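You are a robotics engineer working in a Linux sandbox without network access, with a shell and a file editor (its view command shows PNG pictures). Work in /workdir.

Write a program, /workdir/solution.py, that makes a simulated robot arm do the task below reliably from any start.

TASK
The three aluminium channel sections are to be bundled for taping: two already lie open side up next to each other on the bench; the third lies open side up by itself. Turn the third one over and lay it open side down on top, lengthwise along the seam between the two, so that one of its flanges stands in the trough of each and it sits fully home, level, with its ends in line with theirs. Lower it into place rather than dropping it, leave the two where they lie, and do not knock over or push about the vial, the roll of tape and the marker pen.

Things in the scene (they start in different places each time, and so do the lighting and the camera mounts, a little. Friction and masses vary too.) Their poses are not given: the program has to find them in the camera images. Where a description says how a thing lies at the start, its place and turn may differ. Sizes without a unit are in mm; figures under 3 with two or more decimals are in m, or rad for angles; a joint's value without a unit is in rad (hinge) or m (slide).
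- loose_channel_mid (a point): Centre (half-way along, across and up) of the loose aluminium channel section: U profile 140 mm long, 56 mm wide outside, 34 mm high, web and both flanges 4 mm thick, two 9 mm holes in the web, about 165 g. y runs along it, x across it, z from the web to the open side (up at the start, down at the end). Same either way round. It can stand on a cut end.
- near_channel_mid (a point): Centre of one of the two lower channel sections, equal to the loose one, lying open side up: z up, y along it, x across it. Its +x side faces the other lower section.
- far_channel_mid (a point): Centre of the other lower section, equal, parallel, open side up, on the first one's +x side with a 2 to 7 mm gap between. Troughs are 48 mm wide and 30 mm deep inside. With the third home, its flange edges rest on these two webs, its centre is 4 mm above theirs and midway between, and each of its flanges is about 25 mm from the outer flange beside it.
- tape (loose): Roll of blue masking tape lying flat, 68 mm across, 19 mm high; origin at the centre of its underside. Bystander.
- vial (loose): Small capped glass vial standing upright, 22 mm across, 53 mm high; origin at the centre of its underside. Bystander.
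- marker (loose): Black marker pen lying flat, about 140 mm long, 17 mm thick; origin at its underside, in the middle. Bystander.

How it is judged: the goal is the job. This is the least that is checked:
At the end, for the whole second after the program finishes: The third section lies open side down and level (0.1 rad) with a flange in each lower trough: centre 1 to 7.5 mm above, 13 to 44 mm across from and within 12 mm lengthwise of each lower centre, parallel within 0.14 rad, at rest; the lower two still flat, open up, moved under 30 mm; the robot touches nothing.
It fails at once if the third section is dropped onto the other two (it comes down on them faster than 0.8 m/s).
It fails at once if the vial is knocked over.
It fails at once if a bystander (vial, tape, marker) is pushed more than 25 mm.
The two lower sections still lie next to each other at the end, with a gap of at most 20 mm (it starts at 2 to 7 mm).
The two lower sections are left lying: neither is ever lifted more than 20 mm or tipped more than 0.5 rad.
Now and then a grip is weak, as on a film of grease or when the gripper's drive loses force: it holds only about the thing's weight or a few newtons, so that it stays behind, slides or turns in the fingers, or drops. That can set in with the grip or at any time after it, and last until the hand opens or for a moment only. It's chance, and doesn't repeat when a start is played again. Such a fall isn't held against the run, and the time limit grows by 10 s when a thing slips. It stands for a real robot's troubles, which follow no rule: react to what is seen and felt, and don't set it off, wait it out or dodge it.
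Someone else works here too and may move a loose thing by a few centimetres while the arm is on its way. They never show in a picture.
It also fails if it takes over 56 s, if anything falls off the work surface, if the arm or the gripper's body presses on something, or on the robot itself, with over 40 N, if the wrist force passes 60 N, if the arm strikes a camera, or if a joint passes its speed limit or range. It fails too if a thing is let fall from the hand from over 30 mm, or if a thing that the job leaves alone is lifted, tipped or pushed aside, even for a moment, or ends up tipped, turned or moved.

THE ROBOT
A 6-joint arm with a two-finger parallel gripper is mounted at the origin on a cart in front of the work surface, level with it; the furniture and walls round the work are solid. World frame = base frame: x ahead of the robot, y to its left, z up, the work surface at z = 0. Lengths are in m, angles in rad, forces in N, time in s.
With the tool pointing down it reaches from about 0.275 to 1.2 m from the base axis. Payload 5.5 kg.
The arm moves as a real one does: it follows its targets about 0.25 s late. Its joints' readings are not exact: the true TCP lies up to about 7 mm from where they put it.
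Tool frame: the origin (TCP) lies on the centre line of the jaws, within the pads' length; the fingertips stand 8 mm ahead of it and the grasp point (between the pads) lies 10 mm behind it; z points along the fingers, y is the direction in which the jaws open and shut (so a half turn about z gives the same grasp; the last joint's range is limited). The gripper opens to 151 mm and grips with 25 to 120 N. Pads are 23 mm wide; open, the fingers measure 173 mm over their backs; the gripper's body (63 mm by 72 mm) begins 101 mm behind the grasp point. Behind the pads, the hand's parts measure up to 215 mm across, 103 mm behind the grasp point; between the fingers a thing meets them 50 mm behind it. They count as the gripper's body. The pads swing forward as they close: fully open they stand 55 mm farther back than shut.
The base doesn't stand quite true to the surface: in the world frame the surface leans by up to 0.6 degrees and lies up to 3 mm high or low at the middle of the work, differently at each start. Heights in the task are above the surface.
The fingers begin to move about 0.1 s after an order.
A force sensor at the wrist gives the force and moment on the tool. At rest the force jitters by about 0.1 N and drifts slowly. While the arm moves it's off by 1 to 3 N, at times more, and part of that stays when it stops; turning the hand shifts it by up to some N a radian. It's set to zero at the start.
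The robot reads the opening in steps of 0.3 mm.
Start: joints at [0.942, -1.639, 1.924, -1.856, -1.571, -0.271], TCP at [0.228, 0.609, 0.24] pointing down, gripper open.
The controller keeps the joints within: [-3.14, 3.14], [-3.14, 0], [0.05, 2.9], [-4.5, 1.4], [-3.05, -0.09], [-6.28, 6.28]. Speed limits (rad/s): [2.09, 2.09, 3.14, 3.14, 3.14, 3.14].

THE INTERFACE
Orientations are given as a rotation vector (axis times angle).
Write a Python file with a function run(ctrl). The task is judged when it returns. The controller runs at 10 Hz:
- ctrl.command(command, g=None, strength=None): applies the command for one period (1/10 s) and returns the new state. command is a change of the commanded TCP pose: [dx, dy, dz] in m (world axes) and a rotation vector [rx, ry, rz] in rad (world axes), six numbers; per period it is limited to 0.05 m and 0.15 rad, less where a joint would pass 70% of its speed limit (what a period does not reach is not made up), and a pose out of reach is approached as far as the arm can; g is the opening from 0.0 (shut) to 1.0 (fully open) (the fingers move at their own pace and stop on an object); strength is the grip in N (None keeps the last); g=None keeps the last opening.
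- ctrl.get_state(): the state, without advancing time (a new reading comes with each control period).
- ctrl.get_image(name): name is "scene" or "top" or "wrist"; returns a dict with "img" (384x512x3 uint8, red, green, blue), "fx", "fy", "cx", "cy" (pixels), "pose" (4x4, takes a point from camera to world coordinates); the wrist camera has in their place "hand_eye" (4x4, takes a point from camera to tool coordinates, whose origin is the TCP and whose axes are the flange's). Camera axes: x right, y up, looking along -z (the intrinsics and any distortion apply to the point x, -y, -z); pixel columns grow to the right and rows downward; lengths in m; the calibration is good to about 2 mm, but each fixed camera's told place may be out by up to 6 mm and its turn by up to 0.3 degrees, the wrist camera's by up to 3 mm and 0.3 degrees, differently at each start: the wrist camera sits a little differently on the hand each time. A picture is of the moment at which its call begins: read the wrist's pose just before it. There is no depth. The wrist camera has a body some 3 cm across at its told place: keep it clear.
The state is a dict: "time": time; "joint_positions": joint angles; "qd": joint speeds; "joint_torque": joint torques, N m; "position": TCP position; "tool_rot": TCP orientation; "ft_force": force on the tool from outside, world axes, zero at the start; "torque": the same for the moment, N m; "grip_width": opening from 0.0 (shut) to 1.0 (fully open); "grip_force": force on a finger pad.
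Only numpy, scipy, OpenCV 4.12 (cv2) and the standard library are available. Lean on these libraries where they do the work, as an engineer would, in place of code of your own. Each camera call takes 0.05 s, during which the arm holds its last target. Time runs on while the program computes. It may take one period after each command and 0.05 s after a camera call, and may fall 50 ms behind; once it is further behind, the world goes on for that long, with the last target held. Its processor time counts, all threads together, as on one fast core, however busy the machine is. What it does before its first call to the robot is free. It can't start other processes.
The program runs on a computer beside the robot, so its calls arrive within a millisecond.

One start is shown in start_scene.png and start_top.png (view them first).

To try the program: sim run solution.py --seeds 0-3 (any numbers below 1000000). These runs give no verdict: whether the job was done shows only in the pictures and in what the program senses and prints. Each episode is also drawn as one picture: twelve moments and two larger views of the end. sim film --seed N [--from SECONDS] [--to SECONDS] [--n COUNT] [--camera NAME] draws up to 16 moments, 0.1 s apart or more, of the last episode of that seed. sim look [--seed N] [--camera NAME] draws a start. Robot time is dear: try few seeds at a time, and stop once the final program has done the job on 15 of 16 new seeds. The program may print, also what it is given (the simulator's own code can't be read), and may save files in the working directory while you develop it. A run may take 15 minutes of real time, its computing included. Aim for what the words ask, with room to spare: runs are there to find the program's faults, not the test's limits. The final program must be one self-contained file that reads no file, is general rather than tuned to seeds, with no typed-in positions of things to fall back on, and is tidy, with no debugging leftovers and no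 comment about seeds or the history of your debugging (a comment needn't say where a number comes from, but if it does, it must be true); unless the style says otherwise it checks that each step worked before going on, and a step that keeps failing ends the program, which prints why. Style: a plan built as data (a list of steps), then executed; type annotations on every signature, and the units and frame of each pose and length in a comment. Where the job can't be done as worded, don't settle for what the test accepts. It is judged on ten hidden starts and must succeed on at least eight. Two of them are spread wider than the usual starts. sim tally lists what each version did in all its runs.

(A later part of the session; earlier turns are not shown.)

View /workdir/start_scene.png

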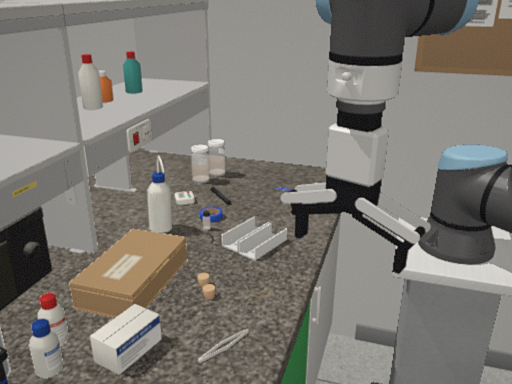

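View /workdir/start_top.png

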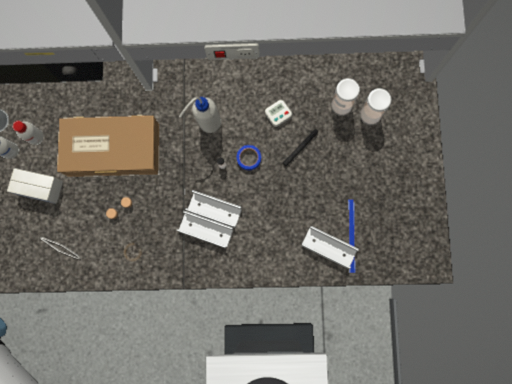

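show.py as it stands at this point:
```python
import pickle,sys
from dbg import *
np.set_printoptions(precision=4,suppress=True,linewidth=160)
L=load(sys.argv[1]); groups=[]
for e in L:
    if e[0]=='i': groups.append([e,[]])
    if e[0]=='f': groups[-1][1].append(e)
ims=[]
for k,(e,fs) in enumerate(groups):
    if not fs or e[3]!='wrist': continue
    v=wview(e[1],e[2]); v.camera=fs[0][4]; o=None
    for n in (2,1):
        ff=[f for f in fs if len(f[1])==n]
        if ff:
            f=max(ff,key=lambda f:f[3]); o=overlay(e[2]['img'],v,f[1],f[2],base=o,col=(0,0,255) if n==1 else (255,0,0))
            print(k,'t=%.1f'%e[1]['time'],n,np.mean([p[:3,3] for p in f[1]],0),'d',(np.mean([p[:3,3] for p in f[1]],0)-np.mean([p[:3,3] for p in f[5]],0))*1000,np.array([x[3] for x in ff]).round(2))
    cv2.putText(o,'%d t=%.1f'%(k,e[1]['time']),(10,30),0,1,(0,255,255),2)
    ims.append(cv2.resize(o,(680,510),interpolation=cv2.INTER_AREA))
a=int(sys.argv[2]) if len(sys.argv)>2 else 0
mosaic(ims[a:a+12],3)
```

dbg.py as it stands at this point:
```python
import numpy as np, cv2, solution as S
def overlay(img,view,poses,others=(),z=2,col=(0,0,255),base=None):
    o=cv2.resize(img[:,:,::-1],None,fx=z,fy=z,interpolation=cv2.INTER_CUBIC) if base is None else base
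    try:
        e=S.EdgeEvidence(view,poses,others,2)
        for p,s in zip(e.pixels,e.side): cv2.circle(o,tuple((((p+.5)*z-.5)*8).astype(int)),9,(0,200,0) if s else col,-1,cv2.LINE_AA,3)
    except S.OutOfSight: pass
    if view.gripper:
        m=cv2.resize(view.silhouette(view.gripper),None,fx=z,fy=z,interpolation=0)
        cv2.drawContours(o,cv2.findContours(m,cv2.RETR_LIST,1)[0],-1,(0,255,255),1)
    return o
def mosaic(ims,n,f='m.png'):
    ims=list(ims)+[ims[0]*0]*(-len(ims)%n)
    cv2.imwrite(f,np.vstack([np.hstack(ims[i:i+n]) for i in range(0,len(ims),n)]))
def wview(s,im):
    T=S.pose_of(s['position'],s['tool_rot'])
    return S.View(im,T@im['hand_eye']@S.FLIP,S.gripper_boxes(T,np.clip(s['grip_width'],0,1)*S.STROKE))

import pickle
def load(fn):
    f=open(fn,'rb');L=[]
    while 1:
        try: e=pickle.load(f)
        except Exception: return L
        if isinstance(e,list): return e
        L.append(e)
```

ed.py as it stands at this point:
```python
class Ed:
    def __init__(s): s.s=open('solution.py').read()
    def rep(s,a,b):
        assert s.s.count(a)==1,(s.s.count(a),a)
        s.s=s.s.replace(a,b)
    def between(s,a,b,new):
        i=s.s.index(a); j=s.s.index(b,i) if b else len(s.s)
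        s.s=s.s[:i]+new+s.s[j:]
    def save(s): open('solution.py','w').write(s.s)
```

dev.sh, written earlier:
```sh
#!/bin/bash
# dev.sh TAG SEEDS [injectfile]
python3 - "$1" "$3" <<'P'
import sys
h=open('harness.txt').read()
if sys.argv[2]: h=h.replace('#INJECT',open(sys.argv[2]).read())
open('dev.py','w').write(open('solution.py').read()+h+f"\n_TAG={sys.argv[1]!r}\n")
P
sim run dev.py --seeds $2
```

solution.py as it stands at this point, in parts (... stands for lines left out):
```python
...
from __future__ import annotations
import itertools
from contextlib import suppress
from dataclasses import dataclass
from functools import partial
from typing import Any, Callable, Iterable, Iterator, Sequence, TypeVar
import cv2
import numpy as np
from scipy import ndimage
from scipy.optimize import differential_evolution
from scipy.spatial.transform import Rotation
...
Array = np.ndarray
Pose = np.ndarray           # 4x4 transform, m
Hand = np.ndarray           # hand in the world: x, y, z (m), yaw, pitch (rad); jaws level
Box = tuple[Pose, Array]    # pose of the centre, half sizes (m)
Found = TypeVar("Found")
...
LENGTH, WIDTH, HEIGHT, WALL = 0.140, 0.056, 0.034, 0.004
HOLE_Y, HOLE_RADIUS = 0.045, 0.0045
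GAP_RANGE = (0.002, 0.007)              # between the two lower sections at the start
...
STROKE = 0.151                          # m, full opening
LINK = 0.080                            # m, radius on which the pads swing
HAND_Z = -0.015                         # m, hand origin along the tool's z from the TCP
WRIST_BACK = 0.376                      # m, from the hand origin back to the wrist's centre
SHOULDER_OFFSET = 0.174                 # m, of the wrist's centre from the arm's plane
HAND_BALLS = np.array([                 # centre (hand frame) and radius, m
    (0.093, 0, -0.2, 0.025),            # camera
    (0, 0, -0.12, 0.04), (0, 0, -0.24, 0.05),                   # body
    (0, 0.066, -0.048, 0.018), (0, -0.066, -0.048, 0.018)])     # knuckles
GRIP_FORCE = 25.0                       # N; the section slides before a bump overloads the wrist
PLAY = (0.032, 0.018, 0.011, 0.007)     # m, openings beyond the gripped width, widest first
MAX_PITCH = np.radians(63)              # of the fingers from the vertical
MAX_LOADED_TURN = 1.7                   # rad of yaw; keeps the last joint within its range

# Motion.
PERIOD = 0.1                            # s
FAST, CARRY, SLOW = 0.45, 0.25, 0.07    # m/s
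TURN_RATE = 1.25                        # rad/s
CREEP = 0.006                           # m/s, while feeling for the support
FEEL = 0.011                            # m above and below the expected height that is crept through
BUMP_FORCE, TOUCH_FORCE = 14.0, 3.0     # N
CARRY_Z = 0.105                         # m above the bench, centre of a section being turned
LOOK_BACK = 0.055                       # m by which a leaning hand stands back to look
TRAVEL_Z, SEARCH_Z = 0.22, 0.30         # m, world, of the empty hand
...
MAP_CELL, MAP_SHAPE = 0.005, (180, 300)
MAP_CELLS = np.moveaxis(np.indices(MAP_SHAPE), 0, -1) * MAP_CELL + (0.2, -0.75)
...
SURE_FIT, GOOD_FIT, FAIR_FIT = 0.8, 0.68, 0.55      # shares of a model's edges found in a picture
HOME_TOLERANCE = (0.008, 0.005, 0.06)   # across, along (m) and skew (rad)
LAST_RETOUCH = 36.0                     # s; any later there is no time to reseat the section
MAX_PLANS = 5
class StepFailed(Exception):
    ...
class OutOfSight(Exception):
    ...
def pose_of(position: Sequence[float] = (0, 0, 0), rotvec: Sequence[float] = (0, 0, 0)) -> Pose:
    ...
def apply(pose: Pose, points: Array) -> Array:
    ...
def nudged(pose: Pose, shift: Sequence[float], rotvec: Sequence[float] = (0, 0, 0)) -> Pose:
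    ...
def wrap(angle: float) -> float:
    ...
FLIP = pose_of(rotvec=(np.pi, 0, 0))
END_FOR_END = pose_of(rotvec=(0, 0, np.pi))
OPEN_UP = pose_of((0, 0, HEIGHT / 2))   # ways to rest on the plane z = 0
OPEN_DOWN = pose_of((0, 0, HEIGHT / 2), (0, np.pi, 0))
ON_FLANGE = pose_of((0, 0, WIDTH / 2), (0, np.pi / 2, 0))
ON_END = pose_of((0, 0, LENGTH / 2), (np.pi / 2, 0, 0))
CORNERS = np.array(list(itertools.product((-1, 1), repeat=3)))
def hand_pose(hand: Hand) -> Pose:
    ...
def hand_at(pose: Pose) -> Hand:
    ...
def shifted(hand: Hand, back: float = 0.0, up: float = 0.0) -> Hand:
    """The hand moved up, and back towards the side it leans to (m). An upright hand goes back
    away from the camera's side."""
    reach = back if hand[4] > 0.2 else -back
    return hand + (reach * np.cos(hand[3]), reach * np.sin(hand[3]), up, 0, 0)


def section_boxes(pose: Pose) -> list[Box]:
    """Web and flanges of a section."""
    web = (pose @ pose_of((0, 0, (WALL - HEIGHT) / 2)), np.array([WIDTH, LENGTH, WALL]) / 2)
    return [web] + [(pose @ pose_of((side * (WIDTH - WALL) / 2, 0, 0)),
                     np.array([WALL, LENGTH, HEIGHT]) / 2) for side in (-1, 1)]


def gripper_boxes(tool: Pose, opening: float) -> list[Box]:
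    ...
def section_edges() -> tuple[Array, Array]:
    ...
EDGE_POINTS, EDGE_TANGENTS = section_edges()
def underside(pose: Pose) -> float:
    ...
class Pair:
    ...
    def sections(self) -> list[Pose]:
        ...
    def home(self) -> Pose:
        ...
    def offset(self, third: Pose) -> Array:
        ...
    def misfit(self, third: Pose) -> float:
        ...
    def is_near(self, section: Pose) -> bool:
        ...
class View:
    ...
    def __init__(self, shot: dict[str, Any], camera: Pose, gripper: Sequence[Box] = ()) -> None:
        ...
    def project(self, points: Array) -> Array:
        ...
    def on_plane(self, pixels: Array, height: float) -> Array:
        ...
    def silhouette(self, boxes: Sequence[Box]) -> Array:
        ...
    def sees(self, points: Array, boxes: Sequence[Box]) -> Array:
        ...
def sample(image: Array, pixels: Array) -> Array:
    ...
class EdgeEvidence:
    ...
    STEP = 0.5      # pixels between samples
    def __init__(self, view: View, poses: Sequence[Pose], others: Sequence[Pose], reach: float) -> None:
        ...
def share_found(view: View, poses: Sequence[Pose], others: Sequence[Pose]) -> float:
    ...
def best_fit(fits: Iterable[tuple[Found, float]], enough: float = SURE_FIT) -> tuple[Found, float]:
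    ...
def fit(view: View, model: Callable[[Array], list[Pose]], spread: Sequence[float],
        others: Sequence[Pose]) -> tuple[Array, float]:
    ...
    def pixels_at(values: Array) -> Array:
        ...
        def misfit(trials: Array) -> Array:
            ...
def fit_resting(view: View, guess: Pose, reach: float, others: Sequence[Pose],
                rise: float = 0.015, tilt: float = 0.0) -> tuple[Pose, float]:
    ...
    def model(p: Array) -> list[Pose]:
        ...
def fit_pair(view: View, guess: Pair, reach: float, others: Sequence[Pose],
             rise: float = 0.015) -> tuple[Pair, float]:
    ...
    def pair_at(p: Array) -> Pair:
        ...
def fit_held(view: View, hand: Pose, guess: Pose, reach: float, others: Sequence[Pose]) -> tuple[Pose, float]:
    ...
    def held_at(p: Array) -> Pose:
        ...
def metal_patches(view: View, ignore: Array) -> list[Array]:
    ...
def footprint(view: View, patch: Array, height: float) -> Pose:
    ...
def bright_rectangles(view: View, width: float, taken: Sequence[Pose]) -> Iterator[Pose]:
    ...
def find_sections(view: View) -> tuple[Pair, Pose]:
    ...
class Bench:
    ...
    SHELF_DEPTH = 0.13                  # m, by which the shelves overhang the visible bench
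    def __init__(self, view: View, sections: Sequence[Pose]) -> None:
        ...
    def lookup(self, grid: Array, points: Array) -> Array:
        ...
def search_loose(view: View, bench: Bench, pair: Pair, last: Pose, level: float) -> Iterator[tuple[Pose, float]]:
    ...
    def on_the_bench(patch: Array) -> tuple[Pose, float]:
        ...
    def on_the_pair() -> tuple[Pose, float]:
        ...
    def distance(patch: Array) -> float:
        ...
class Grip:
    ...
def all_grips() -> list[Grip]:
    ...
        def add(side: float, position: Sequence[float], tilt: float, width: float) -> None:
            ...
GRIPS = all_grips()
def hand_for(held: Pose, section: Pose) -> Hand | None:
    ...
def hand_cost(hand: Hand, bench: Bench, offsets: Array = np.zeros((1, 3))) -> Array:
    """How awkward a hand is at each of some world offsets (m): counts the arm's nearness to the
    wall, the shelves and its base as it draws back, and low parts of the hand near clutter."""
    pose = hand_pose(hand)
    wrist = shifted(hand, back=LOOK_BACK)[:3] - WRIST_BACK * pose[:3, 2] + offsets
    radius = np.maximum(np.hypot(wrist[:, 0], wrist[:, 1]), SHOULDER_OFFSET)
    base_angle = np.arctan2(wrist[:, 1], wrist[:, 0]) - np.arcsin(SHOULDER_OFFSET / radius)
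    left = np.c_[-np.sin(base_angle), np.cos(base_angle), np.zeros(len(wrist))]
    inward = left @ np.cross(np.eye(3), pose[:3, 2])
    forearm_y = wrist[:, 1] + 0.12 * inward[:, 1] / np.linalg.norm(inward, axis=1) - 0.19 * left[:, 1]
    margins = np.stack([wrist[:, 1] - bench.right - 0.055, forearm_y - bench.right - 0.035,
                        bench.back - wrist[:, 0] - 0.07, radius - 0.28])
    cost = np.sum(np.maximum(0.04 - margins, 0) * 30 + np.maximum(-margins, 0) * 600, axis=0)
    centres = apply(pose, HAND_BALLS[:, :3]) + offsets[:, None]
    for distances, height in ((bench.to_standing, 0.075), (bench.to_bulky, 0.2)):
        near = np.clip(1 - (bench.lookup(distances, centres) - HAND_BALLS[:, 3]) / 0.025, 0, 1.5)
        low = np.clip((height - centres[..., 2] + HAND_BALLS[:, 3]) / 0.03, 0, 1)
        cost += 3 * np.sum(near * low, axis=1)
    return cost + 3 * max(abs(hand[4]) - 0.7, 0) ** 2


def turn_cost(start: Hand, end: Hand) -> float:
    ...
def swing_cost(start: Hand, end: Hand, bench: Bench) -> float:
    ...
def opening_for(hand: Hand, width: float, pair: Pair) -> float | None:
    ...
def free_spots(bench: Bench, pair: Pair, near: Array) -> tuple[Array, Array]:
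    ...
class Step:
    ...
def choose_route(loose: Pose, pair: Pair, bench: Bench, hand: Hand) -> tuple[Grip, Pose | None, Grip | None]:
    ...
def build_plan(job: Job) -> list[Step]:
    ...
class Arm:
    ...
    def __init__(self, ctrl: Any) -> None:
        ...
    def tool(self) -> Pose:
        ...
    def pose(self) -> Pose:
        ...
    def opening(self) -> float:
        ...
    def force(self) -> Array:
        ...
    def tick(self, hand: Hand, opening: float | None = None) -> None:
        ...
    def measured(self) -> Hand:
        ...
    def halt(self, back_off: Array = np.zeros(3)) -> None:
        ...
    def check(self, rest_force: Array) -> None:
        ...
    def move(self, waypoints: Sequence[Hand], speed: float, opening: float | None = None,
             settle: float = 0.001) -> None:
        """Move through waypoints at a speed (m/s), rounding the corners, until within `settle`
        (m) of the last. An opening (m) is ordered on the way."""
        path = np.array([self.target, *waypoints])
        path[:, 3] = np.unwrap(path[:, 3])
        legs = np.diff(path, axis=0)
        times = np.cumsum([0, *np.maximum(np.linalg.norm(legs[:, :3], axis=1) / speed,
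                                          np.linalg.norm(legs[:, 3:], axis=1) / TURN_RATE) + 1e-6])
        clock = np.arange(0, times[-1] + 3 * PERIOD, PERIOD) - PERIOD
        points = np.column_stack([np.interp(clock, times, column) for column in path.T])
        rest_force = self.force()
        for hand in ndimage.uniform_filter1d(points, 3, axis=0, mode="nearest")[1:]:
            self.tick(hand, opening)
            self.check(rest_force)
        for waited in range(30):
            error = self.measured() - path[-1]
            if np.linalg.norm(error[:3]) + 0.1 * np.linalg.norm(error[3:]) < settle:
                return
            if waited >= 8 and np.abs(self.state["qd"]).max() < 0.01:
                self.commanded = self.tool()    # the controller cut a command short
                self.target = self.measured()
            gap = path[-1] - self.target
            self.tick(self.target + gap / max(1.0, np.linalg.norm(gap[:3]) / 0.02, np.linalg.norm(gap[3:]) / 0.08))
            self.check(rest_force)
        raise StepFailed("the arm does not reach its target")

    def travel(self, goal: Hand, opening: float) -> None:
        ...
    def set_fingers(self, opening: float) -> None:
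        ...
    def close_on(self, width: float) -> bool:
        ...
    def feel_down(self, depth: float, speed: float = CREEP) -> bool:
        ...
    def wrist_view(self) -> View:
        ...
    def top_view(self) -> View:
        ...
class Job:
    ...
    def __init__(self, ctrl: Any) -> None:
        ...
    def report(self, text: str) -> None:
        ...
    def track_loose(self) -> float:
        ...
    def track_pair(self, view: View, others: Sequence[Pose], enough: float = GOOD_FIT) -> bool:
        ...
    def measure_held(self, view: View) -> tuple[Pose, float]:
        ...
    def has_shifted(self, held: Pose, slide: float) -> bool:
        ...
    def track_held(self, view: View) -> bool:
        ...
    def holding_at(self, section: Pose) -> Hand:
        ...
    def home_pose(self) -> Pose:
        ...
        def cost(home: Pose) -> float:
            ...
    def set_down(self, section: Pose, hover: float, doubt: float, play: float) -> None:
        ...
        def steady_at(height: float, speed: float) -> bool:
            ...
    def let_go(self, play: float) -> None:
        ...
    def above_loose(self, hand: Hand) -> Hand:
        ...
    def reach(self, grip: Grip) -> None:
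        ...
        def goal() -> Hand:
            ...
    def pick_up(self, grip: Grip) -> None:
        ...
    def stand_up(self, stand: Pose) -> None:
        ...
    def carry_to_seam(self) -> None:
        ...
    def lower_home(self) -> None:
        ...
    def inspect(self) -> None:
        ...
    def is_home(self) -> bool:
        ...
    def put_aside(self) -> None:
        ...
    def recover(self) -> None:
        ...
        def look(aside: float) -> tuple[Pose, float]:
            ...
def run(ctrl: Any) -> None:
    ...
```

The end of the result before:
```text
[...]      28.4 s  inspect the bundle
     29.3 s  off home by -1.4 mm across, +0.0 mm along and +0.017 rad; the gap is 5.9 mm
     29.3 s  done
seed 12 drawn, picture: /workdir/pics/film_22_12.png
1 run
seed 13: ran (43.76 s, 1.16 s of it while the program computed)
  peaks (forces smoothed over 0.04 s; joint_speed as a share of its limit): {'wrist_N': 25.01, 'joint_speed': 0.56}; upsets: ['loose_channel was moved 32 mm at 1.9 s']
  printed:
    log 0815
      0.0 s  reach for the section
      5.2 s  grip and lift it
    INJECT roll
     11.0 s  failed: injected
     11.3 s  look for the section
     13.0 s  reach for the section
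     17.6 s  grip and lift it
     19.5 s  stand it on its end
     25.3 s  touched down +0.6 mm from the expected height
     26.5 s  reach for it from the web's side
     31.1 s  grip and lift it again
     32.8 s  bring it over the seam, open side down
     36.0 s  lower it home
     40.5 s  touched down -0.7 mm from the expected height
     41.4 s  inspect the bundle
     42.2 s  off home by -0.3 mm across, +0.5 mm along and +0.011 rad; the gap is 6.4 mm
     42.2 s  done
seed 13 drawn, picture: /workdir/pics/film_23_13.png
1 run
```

```bash
cd /workdir; python3 show.py data/C_6001.pkl | sed -n 7,14p;  python3 show.py data/B_2838.pkl | tail -12; python3 show.py data/F_0815.pkl 2; python3 - <<'E'
from dbg import *
L=load('data/D_4980.pkl'); np.set_printoptions(precision=2,suppress=True)
for e in L:
    if e[0]=='s' and e[1]['time']<6: print('%.1f'%e[1]['time'],e[1]['position'],e[1]['joint_positions'],e[1]['qd'])
E
```

View /workdir/m.png

```text
7 t=17.0 1 [ 0.5012 -0.0452  0.0745] d [ 0.0965 -0.7866 -0.2163] [0.97]
8 t=20.6 1 [ 0.5013 -0.0468  0.1059] d [ 0.0103 -1.6582 -1.0854] [0.93]
9 t=22.5 1 [ 0.5005 -0.0327  0.0903] d [-0.115  -0.1109 -5.41  ] [1.]
10 t=24.1 2 [0.5673 0.2385 0.0193] d [-3.7002 -1.5083  2.4917] [0.98]
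11 t=27.0 2 [0.5668 0.2403 0.0258] d [-0.4651  1.7398  6.4532] [0.76 0.74 0.74]
11 t=27.0 1 [0.5746 0.2187 0.0258] d [-0.312   0.0321  0.6693] [0.63 0.78 0.8  0.46 0.71 0.65 0.81]
12 t=28.7 2 [0.5675 0.2393 0.0199] d [0.1965 0.7746 0.5437] [1.]
12 t=28.7 1 [0.5755 0.2184 0.0243] d [ 0.9898 -0.3601 -1.4375] [0.96]
3 t=8.6 1 [0.4432 0.1422 0.1049] d [ 0.6971  0.9326 -0.6276] [0.99]
6 t=17.7 1 [0.4993 0.0702 0.0748] d [-1.2635 -4.6945  1.1219] [0.98]
7 t=18.5 1 [0.4993 0.0713 0.0744] d [-0.0901  1.1406 -0.3546] [1.]
8 t=22.1 1 [0.4993 0.0706 0.1065] d [ 0.0217 -0.6522 -0.5032] [0.93]
9 t=25.5 2 [ 0.4535 -0.2153  0.0174] d [0. 0. 0.] [0. 0. 0.]
9 t=25.5 1 [0.4881 0.0772 0.0286] d [ 0.0451 -0.0661 -0.4796] [0.66 0.99 0.45 0.83 0.21 0.18 0.43 0.2  0.17 0.17 0.53 0.31 1.  ]
10 t=27.2 1 [0.488  0.0777 0.0235] d [-0.0274  0.5247 -5.1297] [1.]
11 t=28.1 1 [0.4886 0.0769 0.0231] d [ 0.5227 -0.7885 -0.3152] [1.]
12 t=31.6 1 [0.4889 0.0772 0.1054] d [ 0.0576  0.3564 -2.0833] [0.99]
14 t=33.6 2 [ 0.4563 -0.2159  0.0236] d [ 2.815  -0.5555  6.1897] [1.]
17 t=39.8 2 [ 0.456  -0.2157  0.0243] d [-0.2718  0.1177  0.7859] [0.99]
17 t=39.8 1 [ 0.4562 -0.2159  0.0282] d [-0.5374  0.4254 -0.1337] [0.92]
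1 t=2.6 1 [ 0.4658 -0.1056  0.0218] d [-15.5802 -26.6237   4.5295] [0.94]
2 t=3.7 1 [ 0.4657 -0.1069  0.0215] d [-0.1613 -1.2592 -0.2645] [0.97]
3 t=7.1 1 [ 0.4677 -0.1079  0.1054] d [ 1.8321 -1.1556 -0.396 ] [0.8]
4 t=13.0 2 [0.5836 0.0898 0.0286] d [-1.5675 -3.3432 11.6368] [0.93]
4 t=13.0 1 [ 0.4362 -0.108   0.0278] d [-0.0335 -0.3687 -0.1035] [0.98 0.87 0.73 0.72 0.33 0.23 0.5  0.29 0.38 0.24 0.47 0.22 0.98]
5 t=15.1 1 [ 0.437  -0.1046  0.0222] d [ 0.7258  3.4281 -5.5403] [0.97]
6 t=16.1 1 [ 0.437  -0.106   0.0213] d [-0.0031 -1.3491 -0.8797] [0.97]
7 t=19.5 1 [ 0.4373 -0.1068  0.1052] d [ 0.0856 -0.8743 -0.3785] [0.85]
8 t=21.9 1 [ 0.4499 -0.0748  0.1036] d [-0.0218  0.1776 -0.603 ] [0.81]
9 t=22.7 1 [ 0.4499 -0.0747  0.0854] d [-0.0147  0.2114 -0.9527] [0.79 0.79 0.22 0.32 0.79]
10 t=28.4 1 [ 0.4516 -0.0688  0.0757] d [1.4251 6.2843 0.6999] [0.97]
11 t=29.1 1 [ 0.4517 -0.0716  0.0752] d [ 0.0104 -2.7367 -0.5002] [1.]
12 t=32.8 1 [ 0.4517 -0.071   0.1073] d [-0.0134  0.4933 -0.3289] [0.95]
14 t=36.0 2 [0.5839 0.0889 0.0226] d [ 0.2281 -0.8649 -5.9831] [1.]
17 t=42.2 2 [0.5835 0.0884 0.025 ] d [-0.3198 -0.457   2.4507] [0.89]
17 t=42.2 1 [0.5831 0.0881 0.0289] d [-1.3618 -0.8326 -0.1047] [0.94]
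0.4 [0.23 0.61 0.24] [ 0.94 -1.64  1.93 -1.86 -1.57 -0.27] [-0.03 -0.03  0.03 -0.01  0.   -0.03]
0.5 [0.23 0.6  0.24] [ 0.93 -1.65  1.93 -1.86 -1.57 -0.28] [-0.12 -0.12  0.14 -0.03  0.   -0.1 ]
0.6 [0.23 0.59 0.24] [ 0.92 -1.66  1.95 -1.86 -1.57 -0.29] [-0.23 -0.22  0.26 -0.04  0.   -0.12]
0.7 [0.24 0.57 0.23] [ 0.89 -1.69  1.98 -1.87 -1.57 -0.3 ] [-0.31 -0.29  0.33 -0.04 -0.    0.03]
0.8 [0.25 0.55 0.23] [ 0.86 -1.72  2.02 -1.87 -1.57 -0.28] [-0.32 -0.28  0.31 -0.02 -0.    0.34]
0.9 [0.25 0.53 0.22] [ 0.83 -1.74  2.04 -1.87 -1.57 -0.23] [-0.28 -0.24  0.25 -0.01 -0.    0.64]
1.0 [0.26 0.51 0.22] [ 0.8  -1.77  2.07 -1.87 -1.57 -0.16] [-0.26 -0.22  0.21  0.01 -0.    0.82]
1.1 [0.26 0.5  0.22] [ 0.78 -1.79  2.09 -1.87 -1.57 -0.07] [-0.25 -0.2   0.19  0.01 -0.    0.91]
1.2 [0.26 0.48 0.22] [ 0.75 -1.81  2.11 -1.87 -1.57  0.03] [-0.25 -0.19  0.17  0.02  0.    0.96]
1.3 [0.27 0.47 0.22] [ 0.73 -1.83  2.12 -1.87 -1.57  0.12] [-0.25 -0.19  0.16  0.02  0.    0.97]
1.4 [0.27 0.46 0.21] [ 0.7  -1.85  2.14 -1.86 -1.57  0.22] [-0.26 -0.19  0.16  0.03  0.    0.98]
1.5 [0.27 0.44 0.21] [ 0.67 -1.86  2.15 -1.86 -1.57  0.32] [-0.27 -0.18  0.15  0.03 -0.    0.97]
1.6 [0.28 0.43 0.21] [ 0.65 -1.88  2.17 -1.86 -1.57  0.42] [-0.28 -0.18  0.14  0.04  0.    0.97]
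1.7 [0.28 0.41 0.21] [ 0.62 -1.9   2.18 -1.85 -1.57  0.51] [-0.28 -0.18  0.14  0.04 -0.    0.96]
1.8 [0.29 0.4  0.21] [ 0.59 -1.92  2.2  -1.85 -1.57  0.61] [-0.29 -0.18  0.13  0.04  0.    0.95]
1.9 [0.29 0.39 0.21] [ 0.56 -1.94  2.21 -1.84 -1.57  0.71] [-0.3  -0.17  0.13  0.05 -0.    0.94]
2.0 [0.29 0.37 0.21] [ 0.53 -1.95  2.22 -1.84 -1.57  0.8 ] [-0.31 -0.17  0.12  0.06 -0.    0.94]
2.1 [0.3  0.36 0.21] [ 0.5  -1.97  2.23 -1.83 -1.57  0.89] [-0.32 -0.17  0.11  0.06  0.    0.93]
2.2 [0.3  0.35 0.21] [ 0.47 -1.99  2.24 -1.83 -1.57  0.99] [-0.33 -0.17  0.1   0.07 -0.    0.92]
2.3 [0.3  0.33 0.21] [ 0.43 -2.    2.25 -1.82 -1.57  1.08] [-0.34 -0.16  0.09  0.07 -0.    0.91]
2.4 [0.31 0.32 0.21] [ 0.4  -2.02  2.26 -1.81 -1.57  1.17] [-0.34 -0.16  0.09  0.07  0.    0.9 ]
2.5 [0.31 0.31 0.21] [ 0.36 -2.04  2.27 -1.8  -1.57  1.26] [-0.35 -0.15  0.08  0.08 -0.    0.89]
2.6 [0.32 0.29 0.21] [ 0.33 -2.05  2.28 -1.8  -1.57  1.35] [-0.36 -0.15  0.07  0.08 -0.    0.89]
2.7 [0.32 0.28 0.21] [ 0.29 -2.07  2.28 -1.79 -1.57  1.44] [-0.37 -0.14  0.07  0.07  0.    0.88]
2.8 [0.32 0.26 0.21] [ 0.25 -2.08  2.29 -1.78 -1.57  1.53] [-0.37 -0.13  0.06  0.07  0.    0.87]
2.9 [0.33 0.25 0.21] [ 0.22 -2.09  2.3  -1.77 -1.57  1.61] [-0.38 -0.12  0.06  0.07  0.    0.87]
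3.0 [0.33 0.24 0.21] [ 0.18 -2.1   2.3  -1.77 -1.57  1.7 ] [-0.39 -0.12  0.05  0.06  0.01  0.85]
3.1 [0.34 0.22 0.2 ] [ 0.14 -2.12  2.31 -1.76 -1.57  1.78] [-0.46 -0.16  0.09  0.04  0.08  0.7 ]
3.2 [0.34 0.21 0.2 ] [ 0.08 -2.14  2.32 -1.76 -1.55  1.83] [-0.68 -0.28  0.18  0.01  0.29  0.26]
3.3 [0.34 0.2  0.2 ] [-0.   -2.17  2.35 -1.76 -1.51  1.83] [-0.98 -0.42  0.3   0.06  0.56 -0.33]
3.4 [0.34 0.19 0.19] [-0.11 -2.22  2.38 -1.75 -1.44  1.77] [-1.21 -0.49  0.35  0.2   0.74 -0.85]
3.5 [0.34 0.18 0.18] [-0.24 -2.27  2.41 -1.72 -1.36  1.66] [-1.34 -0.47  0.35  0.4   0.8  -1.2 ]
3.6 [0.34 0.17 0.18] [-0.38 -2.31  2.45 -1.67 -1.28  1.53] [-1.4  -0.39  0.32  0.6   0.78 -1.43]
3.7 [0.34 0.16 0.17] [-0.52 -2.34  2.48 -1.6  -1.21  1.38] [-1.44 -0.25  0.29  0.77  0.7  -1.61]
3.8 [0.35 0.16 0.16] [-0.66 -2.36  2.51 -1.52 -1.14  1.21] [-1.38 -0.07  0.26  0.82  0.57 -1.65]
3.9 [0.35 0.15 0.15] [-0.79 -2.36  2.53 -1.44 -1.1   1.06] [-1.13  0.08  0.21  0.7   0.4  -1.42]
4.0 [0.35 0.15 0.14] [-0.88 -2.35  2.55 -1.38 -1.06  0.93] [-0.76  0.11  0.14  0.47  0.25 -0.98]
4.1 [0.35 0.14 0.14] [-0.94 -2.34  2.56 -1.34 -1.05  0.86] [-0.42  0.07  0.07  0.26  0.13 -0.55]
4.2 [0.36 0.14 0.14] [-0.97 -2.33  2.56 -1.32 -1.04  0.82] [-0.21  0.04  0.04  0.13  0.06 -0.28]
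4.3 [0.36 0.14 0.14] [-0.99 -2.33  2.57 -1.31 -1.03  0.8 ] [-0.1   0.02  0.02  0.07  0.03 -0.14]
4.4 [0.36 0.14 0.14] [-0.99 -2.33  2.57 -1.31 -1.03  0.79] [-0.05  0.01  0.01  0.03  0.02 -0.07]
4.5 [0.36 0.14 0.14] [-1.   -2.33  2.57 -1.31 -1.03  0.78] [-0.02  0.    0.01  0.01  0.01 -0.03]
4.6 [0.36 0.14 0.14] [-1.   -2.33  2.57 -1.31 -1.03  0.78] [-0.01  0.    0.    0.01  0.   -0.01]
4.7 [0.36 0.14 0.14] [-1.   -2.33  2.57 -1.31 -1.03  0.78] [-0.    0.    0.    0.    0.   -0.01]
4.8 [0.36 0.14 0.14] [-1.   -2.33  2.57 -1.3  -1.03  0.77] [-0.12  0.05  0.03  0.07  0.03 -0.18]
4.9 [0.36 0.14 0.14] [-1.03 -2.32  2.58 -1.29 -1.02  0.74] [-0.37  0.21  0.09  0.19  0.09 -0.54]
5.0 [0.36 0.13 0.13] [-1.07 -2.29  2.59 -1.27 -1.01  0.68] [-0.39  0.29  0.1   0.17  0.09 -0.56]
5.1 [0.36 0.13 0.13] [-1.1  -2.26  2.59 -1.26 -1.    0.63] [-0.24  0.19  0.06  0.1   0.06 -0.35]
5.2 [0.37 0.13 0.13] [-1.12 -2.25  2.6  -1.25 -1.    0.6 ] [-0.13  0.1   0.03  0.06  0.03 -0.19]
5.3 [0.37 0.13 0.13] [-1.13 -2.24  2.6  -1.25 -1.    0.59] [-0.06  0.05  0.02  0.03  0.02 -0.1 ]
5.4 [0.37 0.13 0.13] [-1.14 -2.24  2.6  -1.24 -0.99  0.58] [-0.    0.03  0.02 -0.03  0.02 -0.01]
5.5 [0.37 0.13 0.13] [-1.13 -2.23  2.61 -1.25 -0.99  0.59] [ 0.08  0.06  0.08 -0.18  0.06  0.07]
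5.6 [0.37 0.13 0.12] [-1.12 -2.22  2.62 -1.28 -0.98  0.6 ] [ 0.19  0.14  0.17 -0.41  0.12  0.18]
5.7 [0.37 0.14 0.11] [-1.09 -2.2   2.64 -1.34 -0.96  0.62] [ 0.28  0.23  0.24 -0.63  0.18  0.27]
5.8 [0.38 0.15 0.09] [-1.06 -2.18  2.67 -1.4  -0.95  0.65] [ 0.29  0.27  0.24 -0.68  0.18  0.29]
5.9 [0.38 0.15 0.08] [-1.04 -2.15  2.69 -1.47 -0.93  0.68] [ 0.23  0.23  0.19 -0.55  0.14  0.23]
```

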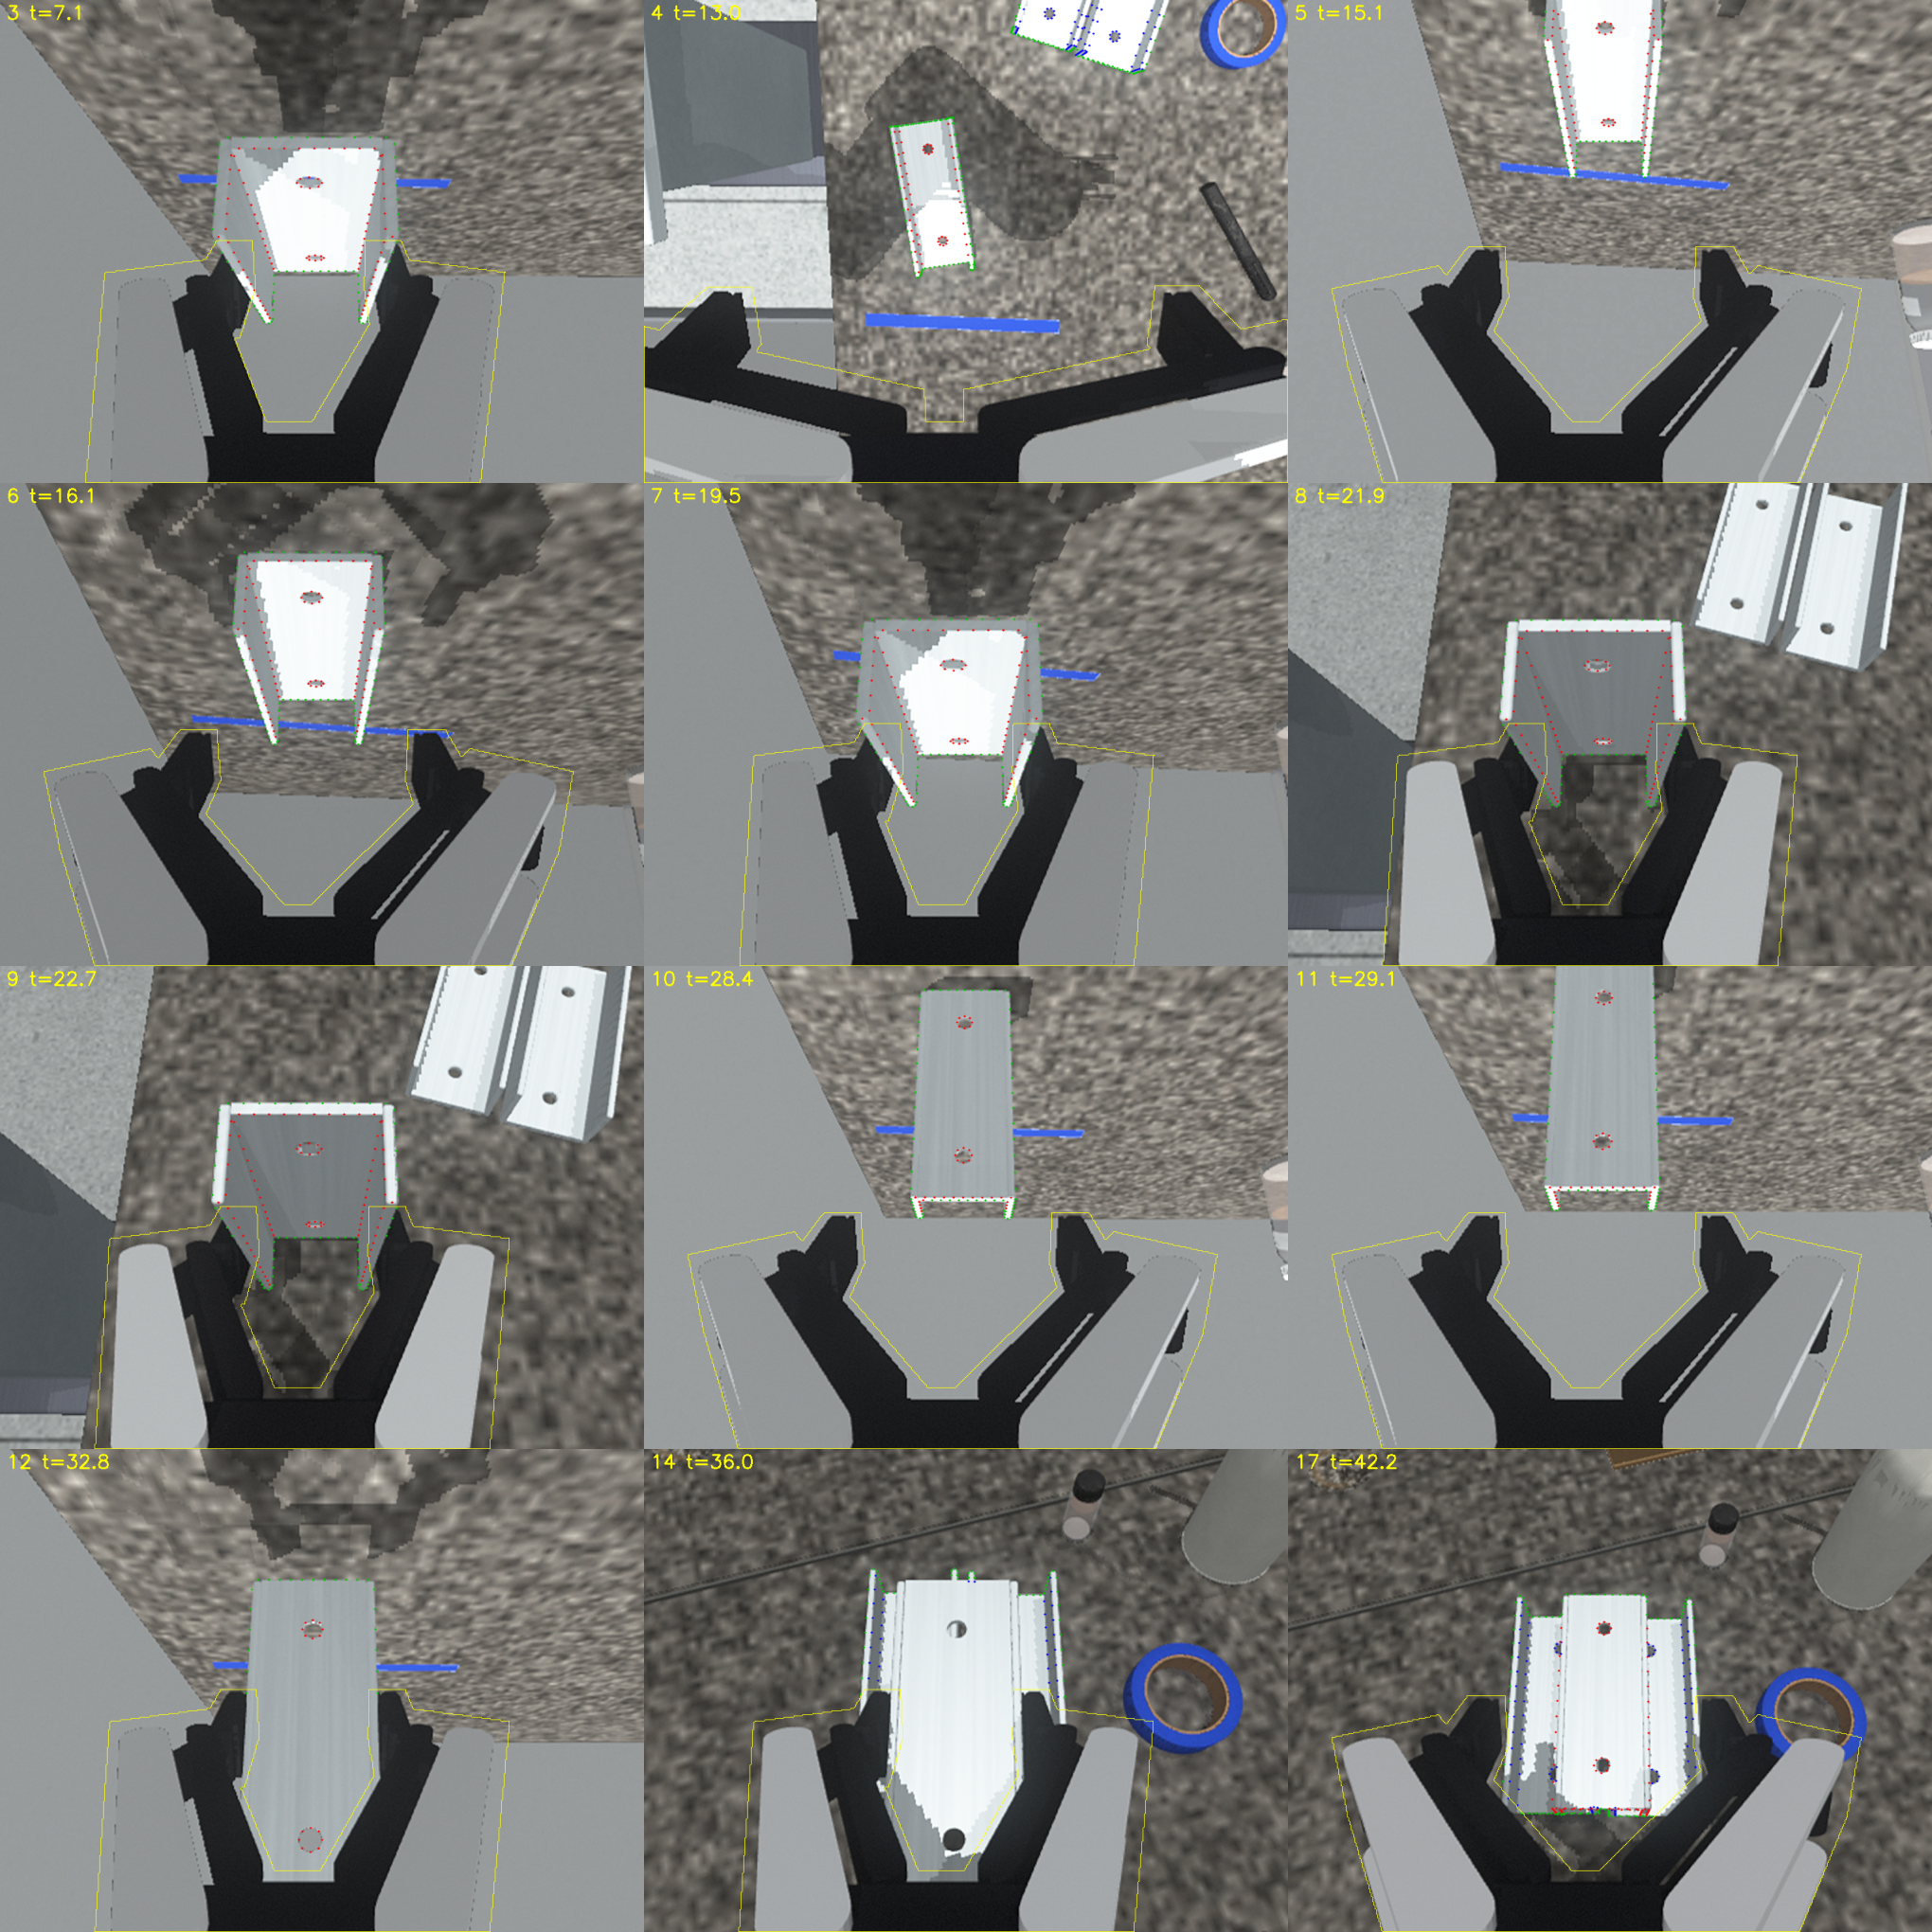

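```bash
cd /workdir; python3 - <<'E'
from ed import Ed
e=Ed()
e.rep('''def section_boxes(''','''def base_angle(wrist: Array) -> Array:
    """The base joint's angle (rad) for world positions (m) of the wrist's centre."""
    radius = np.maximum(np.hypot(wrist[:, 0], wrist[:, 1]), SHOULDER_OFFSET)
    return np.arctan2(wrist[:, 1], wrist[:, 0]) - np.arcsin(SHOULDER_OFFSET / radius)


def section_boxes(''')
e.between("    radius = np.maximum(np.hypot(wrist[:, 0], wrist[:, 1]), SHOULDER_OFFSET)\n    base_angle =","    inward =",'''    angle = base_angle(wrist)
    left = np.c_[-np.sin(angle), np.cos(angle), np.zeros(len(wrist))]
''')
e.rep("radius - 0.28]","np.hypot(wrist[:, 0], wrist[:, 1]) - 0.30]")
e.between("        path = np.array([self.target, *waypoints])","        clock =",'''        corners = np.array([self.target, *waypoints])
        corners[:, 3] = np.unwrap(corners[:, 3])
        path = np.vstack([corners[0], *(np.linspace(a, b, 7)[1:] for a, b in zip(corners, corners[1:]))])
        wrists = np.array([apply(hand_pose(hand), np.array([0, 0, -WRIST_BACK])) for hand in path])
        legs = np.diff(path, axis=0)
        durations = [np.linalg.norm(legs[:, :3], axis=1) / speed, np.linalg.norm(legs[:, 3:], axis=1) / TURN_RATE,
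                     np.abs(np.diff(base_angle(wrists))) / BASE_RATE]
        times = np.cumsum([0, *np.max(durations, axis=0) + 1e-6])
''')
e.rep("TURN_RATE = 1.25                        # rad/s","TURN_RATE, BASE_RATE = 1.25, 1.15       # rad/s, of the hand and of the base joint")
e.save()
E
cat > inj_G.txt <<'E'
_su=Job.stand_up
def _p(self,st):
    _su(self,st); c=self.arm.ctrl
    if not c.fired:
        c.fired=True; a=self.arm; print('INJECT topple'); h=a.target.copy(); h[4]=0; h[:3]=self.loose[:3,3]; side=np.array([-np.sin(h[3]),np.cos(h[3]),0,0,0]); side*=np.sign(side[0]); up=np.array([0,0,1,0,0])
        a.move([h+.14*up-.06*side,h+.06*up-.06*side],FAST,0.001,.004); a.move([h+.06*up+.02*side],.08,None,.01); a.move([h+.14*up],.2,None,.01)
        raise StepFailed('injected')
Job.stand_up=_p
E
cat > inj_H.txt <<'E'
_su=Job.stand_up; _cs=Job.carry_to_seam
def _p(self,st):
    print('INJECT belief'); self.held=nudged(self.held,(0.003,0,-0.004),(0,0.35,0)); _su(self,st)
def _q(self):
    print('INJECT belief'); self.held=nudged(self.held,(0.012,0,0),(0,-0.3,0)); _cs(self)
Job.stand_up=_p; Job.carry_to_seam=_q
E
cat > inj_I.txt <<'E'
_cs=Job.carry_to_seam
def _q(self):
    c=self.arm.ctrl
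    if c.fired: return _cs(self)
    c.fired=True; a=self.arm; a.move([a.target-(0,0,0,0,.9)],CARRY); raise StepFailed('injected')
Job.carry_to_seam=_q
E
cat > inj_J.txt <<'E'
_su=Job.stand_up; _mh=Job.measure_held
def _bad(self,v):
    Job.measure_held=_mh; raise StepFailed('blind')
def _q(self,st):
    c=self.arm.ctrl
    if c.fired: return _su(self,st)
    c.fired=True; a=self.arm; a.move([a.target-(0,0,0,0,.5*np.sign(a.target[4]))],CARRY); Job.measure_held=_bad; raise StepFailed('injected')
Job.stand_up=_q
E
./dev.sh G 14 inj_G.txt; ./dev.sh H 15 inj_H.txt; ./dev.sh I 11 inj_I.txt; ./dev.sh J 17 inj_J.txt
```

```text
seed 14: ran (36.63 s, 1.27 s of it while the program computed)
  peaks (forces smoothed over 0.04 s; joint_speed as a share of its limit): {'wrist_N': 18.27, 'joint_speed': 0.61}
  printed:
    log 2831
      0.0 s  reach for the section
      5.7 s  grip and lift it
      7.6 s  stand it on its end
     13.4 s  touched down +3.1 mm from the expected height
    INJECT topple
     18.1 s  failed: injected
     18.1 s  look for the section
     19.2 s  reach for the section
     24.1 s  grip and lift it
     25.8 s  bring it over the seam, open side down
     28.9 s  lower it home
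     33.4 s  touched down -0.4 mm from the expected height
     34.2 s  inspect the bundle
     35.1 s  off home by +0.6 mm across, +0.4 mm along and +0.005 rad; the gap is 4.9 mm
     35.1 s  done
seed 14 drawn, picture: /workdir/pics/film_24_14.png
1 run
seed 15: stopped at 56.00 s: out of time (56.0 s, 1.72 s of it while the program computed)
  peaks (forces smoothed over 0.04 s; joint_speed as a share of its limit): {'wrist_N': 19.35, 'joint_speed': 0.54}
  printed:
    log 0366
      0.0 s  reach for the section
      6.8 s  grip and lift it
      8.8 s  stand it on its end
    INJECT belief
     11.0 s  the section has shifted in the fingers
     15.3 s  touched down +0.6 mm from the expected height
     16.5 s  reach for it from the web's side
     21.1 s  grip and lift it again
     22.8 s  bring it over the seam, open side down
    INJECT belief
     22.8 s  failed: the section has turned too far in the fingers
     23.2 s  set the section down
     28.1 s  look for the section
     29.8 s  reach for the section
     34.5 s  grip and lift it
     36.2 s  bring it over the seam, open side down
    INJECT belief
     36.2 s  failed: the section has turned too far in the fingers
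     36.6 s  set the section down
     41.3 s  look for the section
     42.9 s  reach for the section
     47.6 s  grip and lift it
     49.3 s  bring it over the seam, open side down
    INJECT belief
     49.3 s  failed: the section has turned too far in the fingers
     49.6 s  set the section down
     54.7 s  look for the section
seed 15 drawn, picture: /workdir/pics/film_25_15.png
1 run
seed 11: ran (47.98 s, 0.82 s of it while the program computed)
  peaks (forces smoothed over 0.04 s; joint_speed as a share of its limit): {'wrist_N': 16.08, 'joint_speed': 0.56}
  printed:
    log 4980
      0.0 s  reach for the section
      7.0 s  grip and lift it
      8.9 s  stand it on its end
     15.0 s  touched down -1.2 mm from the expected height
     16.2 s  reach for it from the web's side
     20.8 s  grip and lift it again
     22.5 s  bring it over the seam, open side down
     24.0 s  failed: injected
     24.3 s  set the section down
     30.4 s  look for the section
     32.1 s  reach for the section
     36.2 s  grip and lift it
     38.1 s  bring it over the seam, open side down
     40.4 s  lower it home
     44.8 s  touched down -0.0 mm from the expected height
     45.6 s  inspect the bundle
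     46.5 s  off home by -0.2 mm across, +0.0 mm along and +0.000 rad; the gap is 5.0 mm
     46.5 s  done
seed 11 drawn, picture: /workdir/pics/film_26_11.png
1 run
seed 17: ran (47.44 s, 0.99 s of it while the program computed)
  peaks (forces smoothed over 0.04 s; joint_speed as a share of its limit): {'wrist_N': 22.55, 'joint_speed': 0.5}
  printed:
    log 6962
      0.0 s  reach for the section
      4.4 s  grip and lift it
      6.3 s  stand it on its end
      7.5 s  failed: injected
      7.8 s  set the section down
     14.5 s  look for the section
     15.9 s  reach for the section
     20.6 s  grip and lift it
     22.5 s  stand it on its end
     28.3 s  touched down +0.6 mm from the expected height
     29.5 s  reach for it from the web's side
     34.3 s  grip and lift it again
     36.0 s  bring it over the seam, open side down
     39.9 s  lower it home
     44.2 s  touched down +0.9 mm from the expected height
     45.0 s  inspect the bundle
     45.9 s  off home by +2.0 mm across, +0.0 mm along and +0.024 rad; the gap is 1.5 mm
     45.9 s  done
seed 17 drawn, picture: /workdir/pics/film_27_17.png
1 run
```

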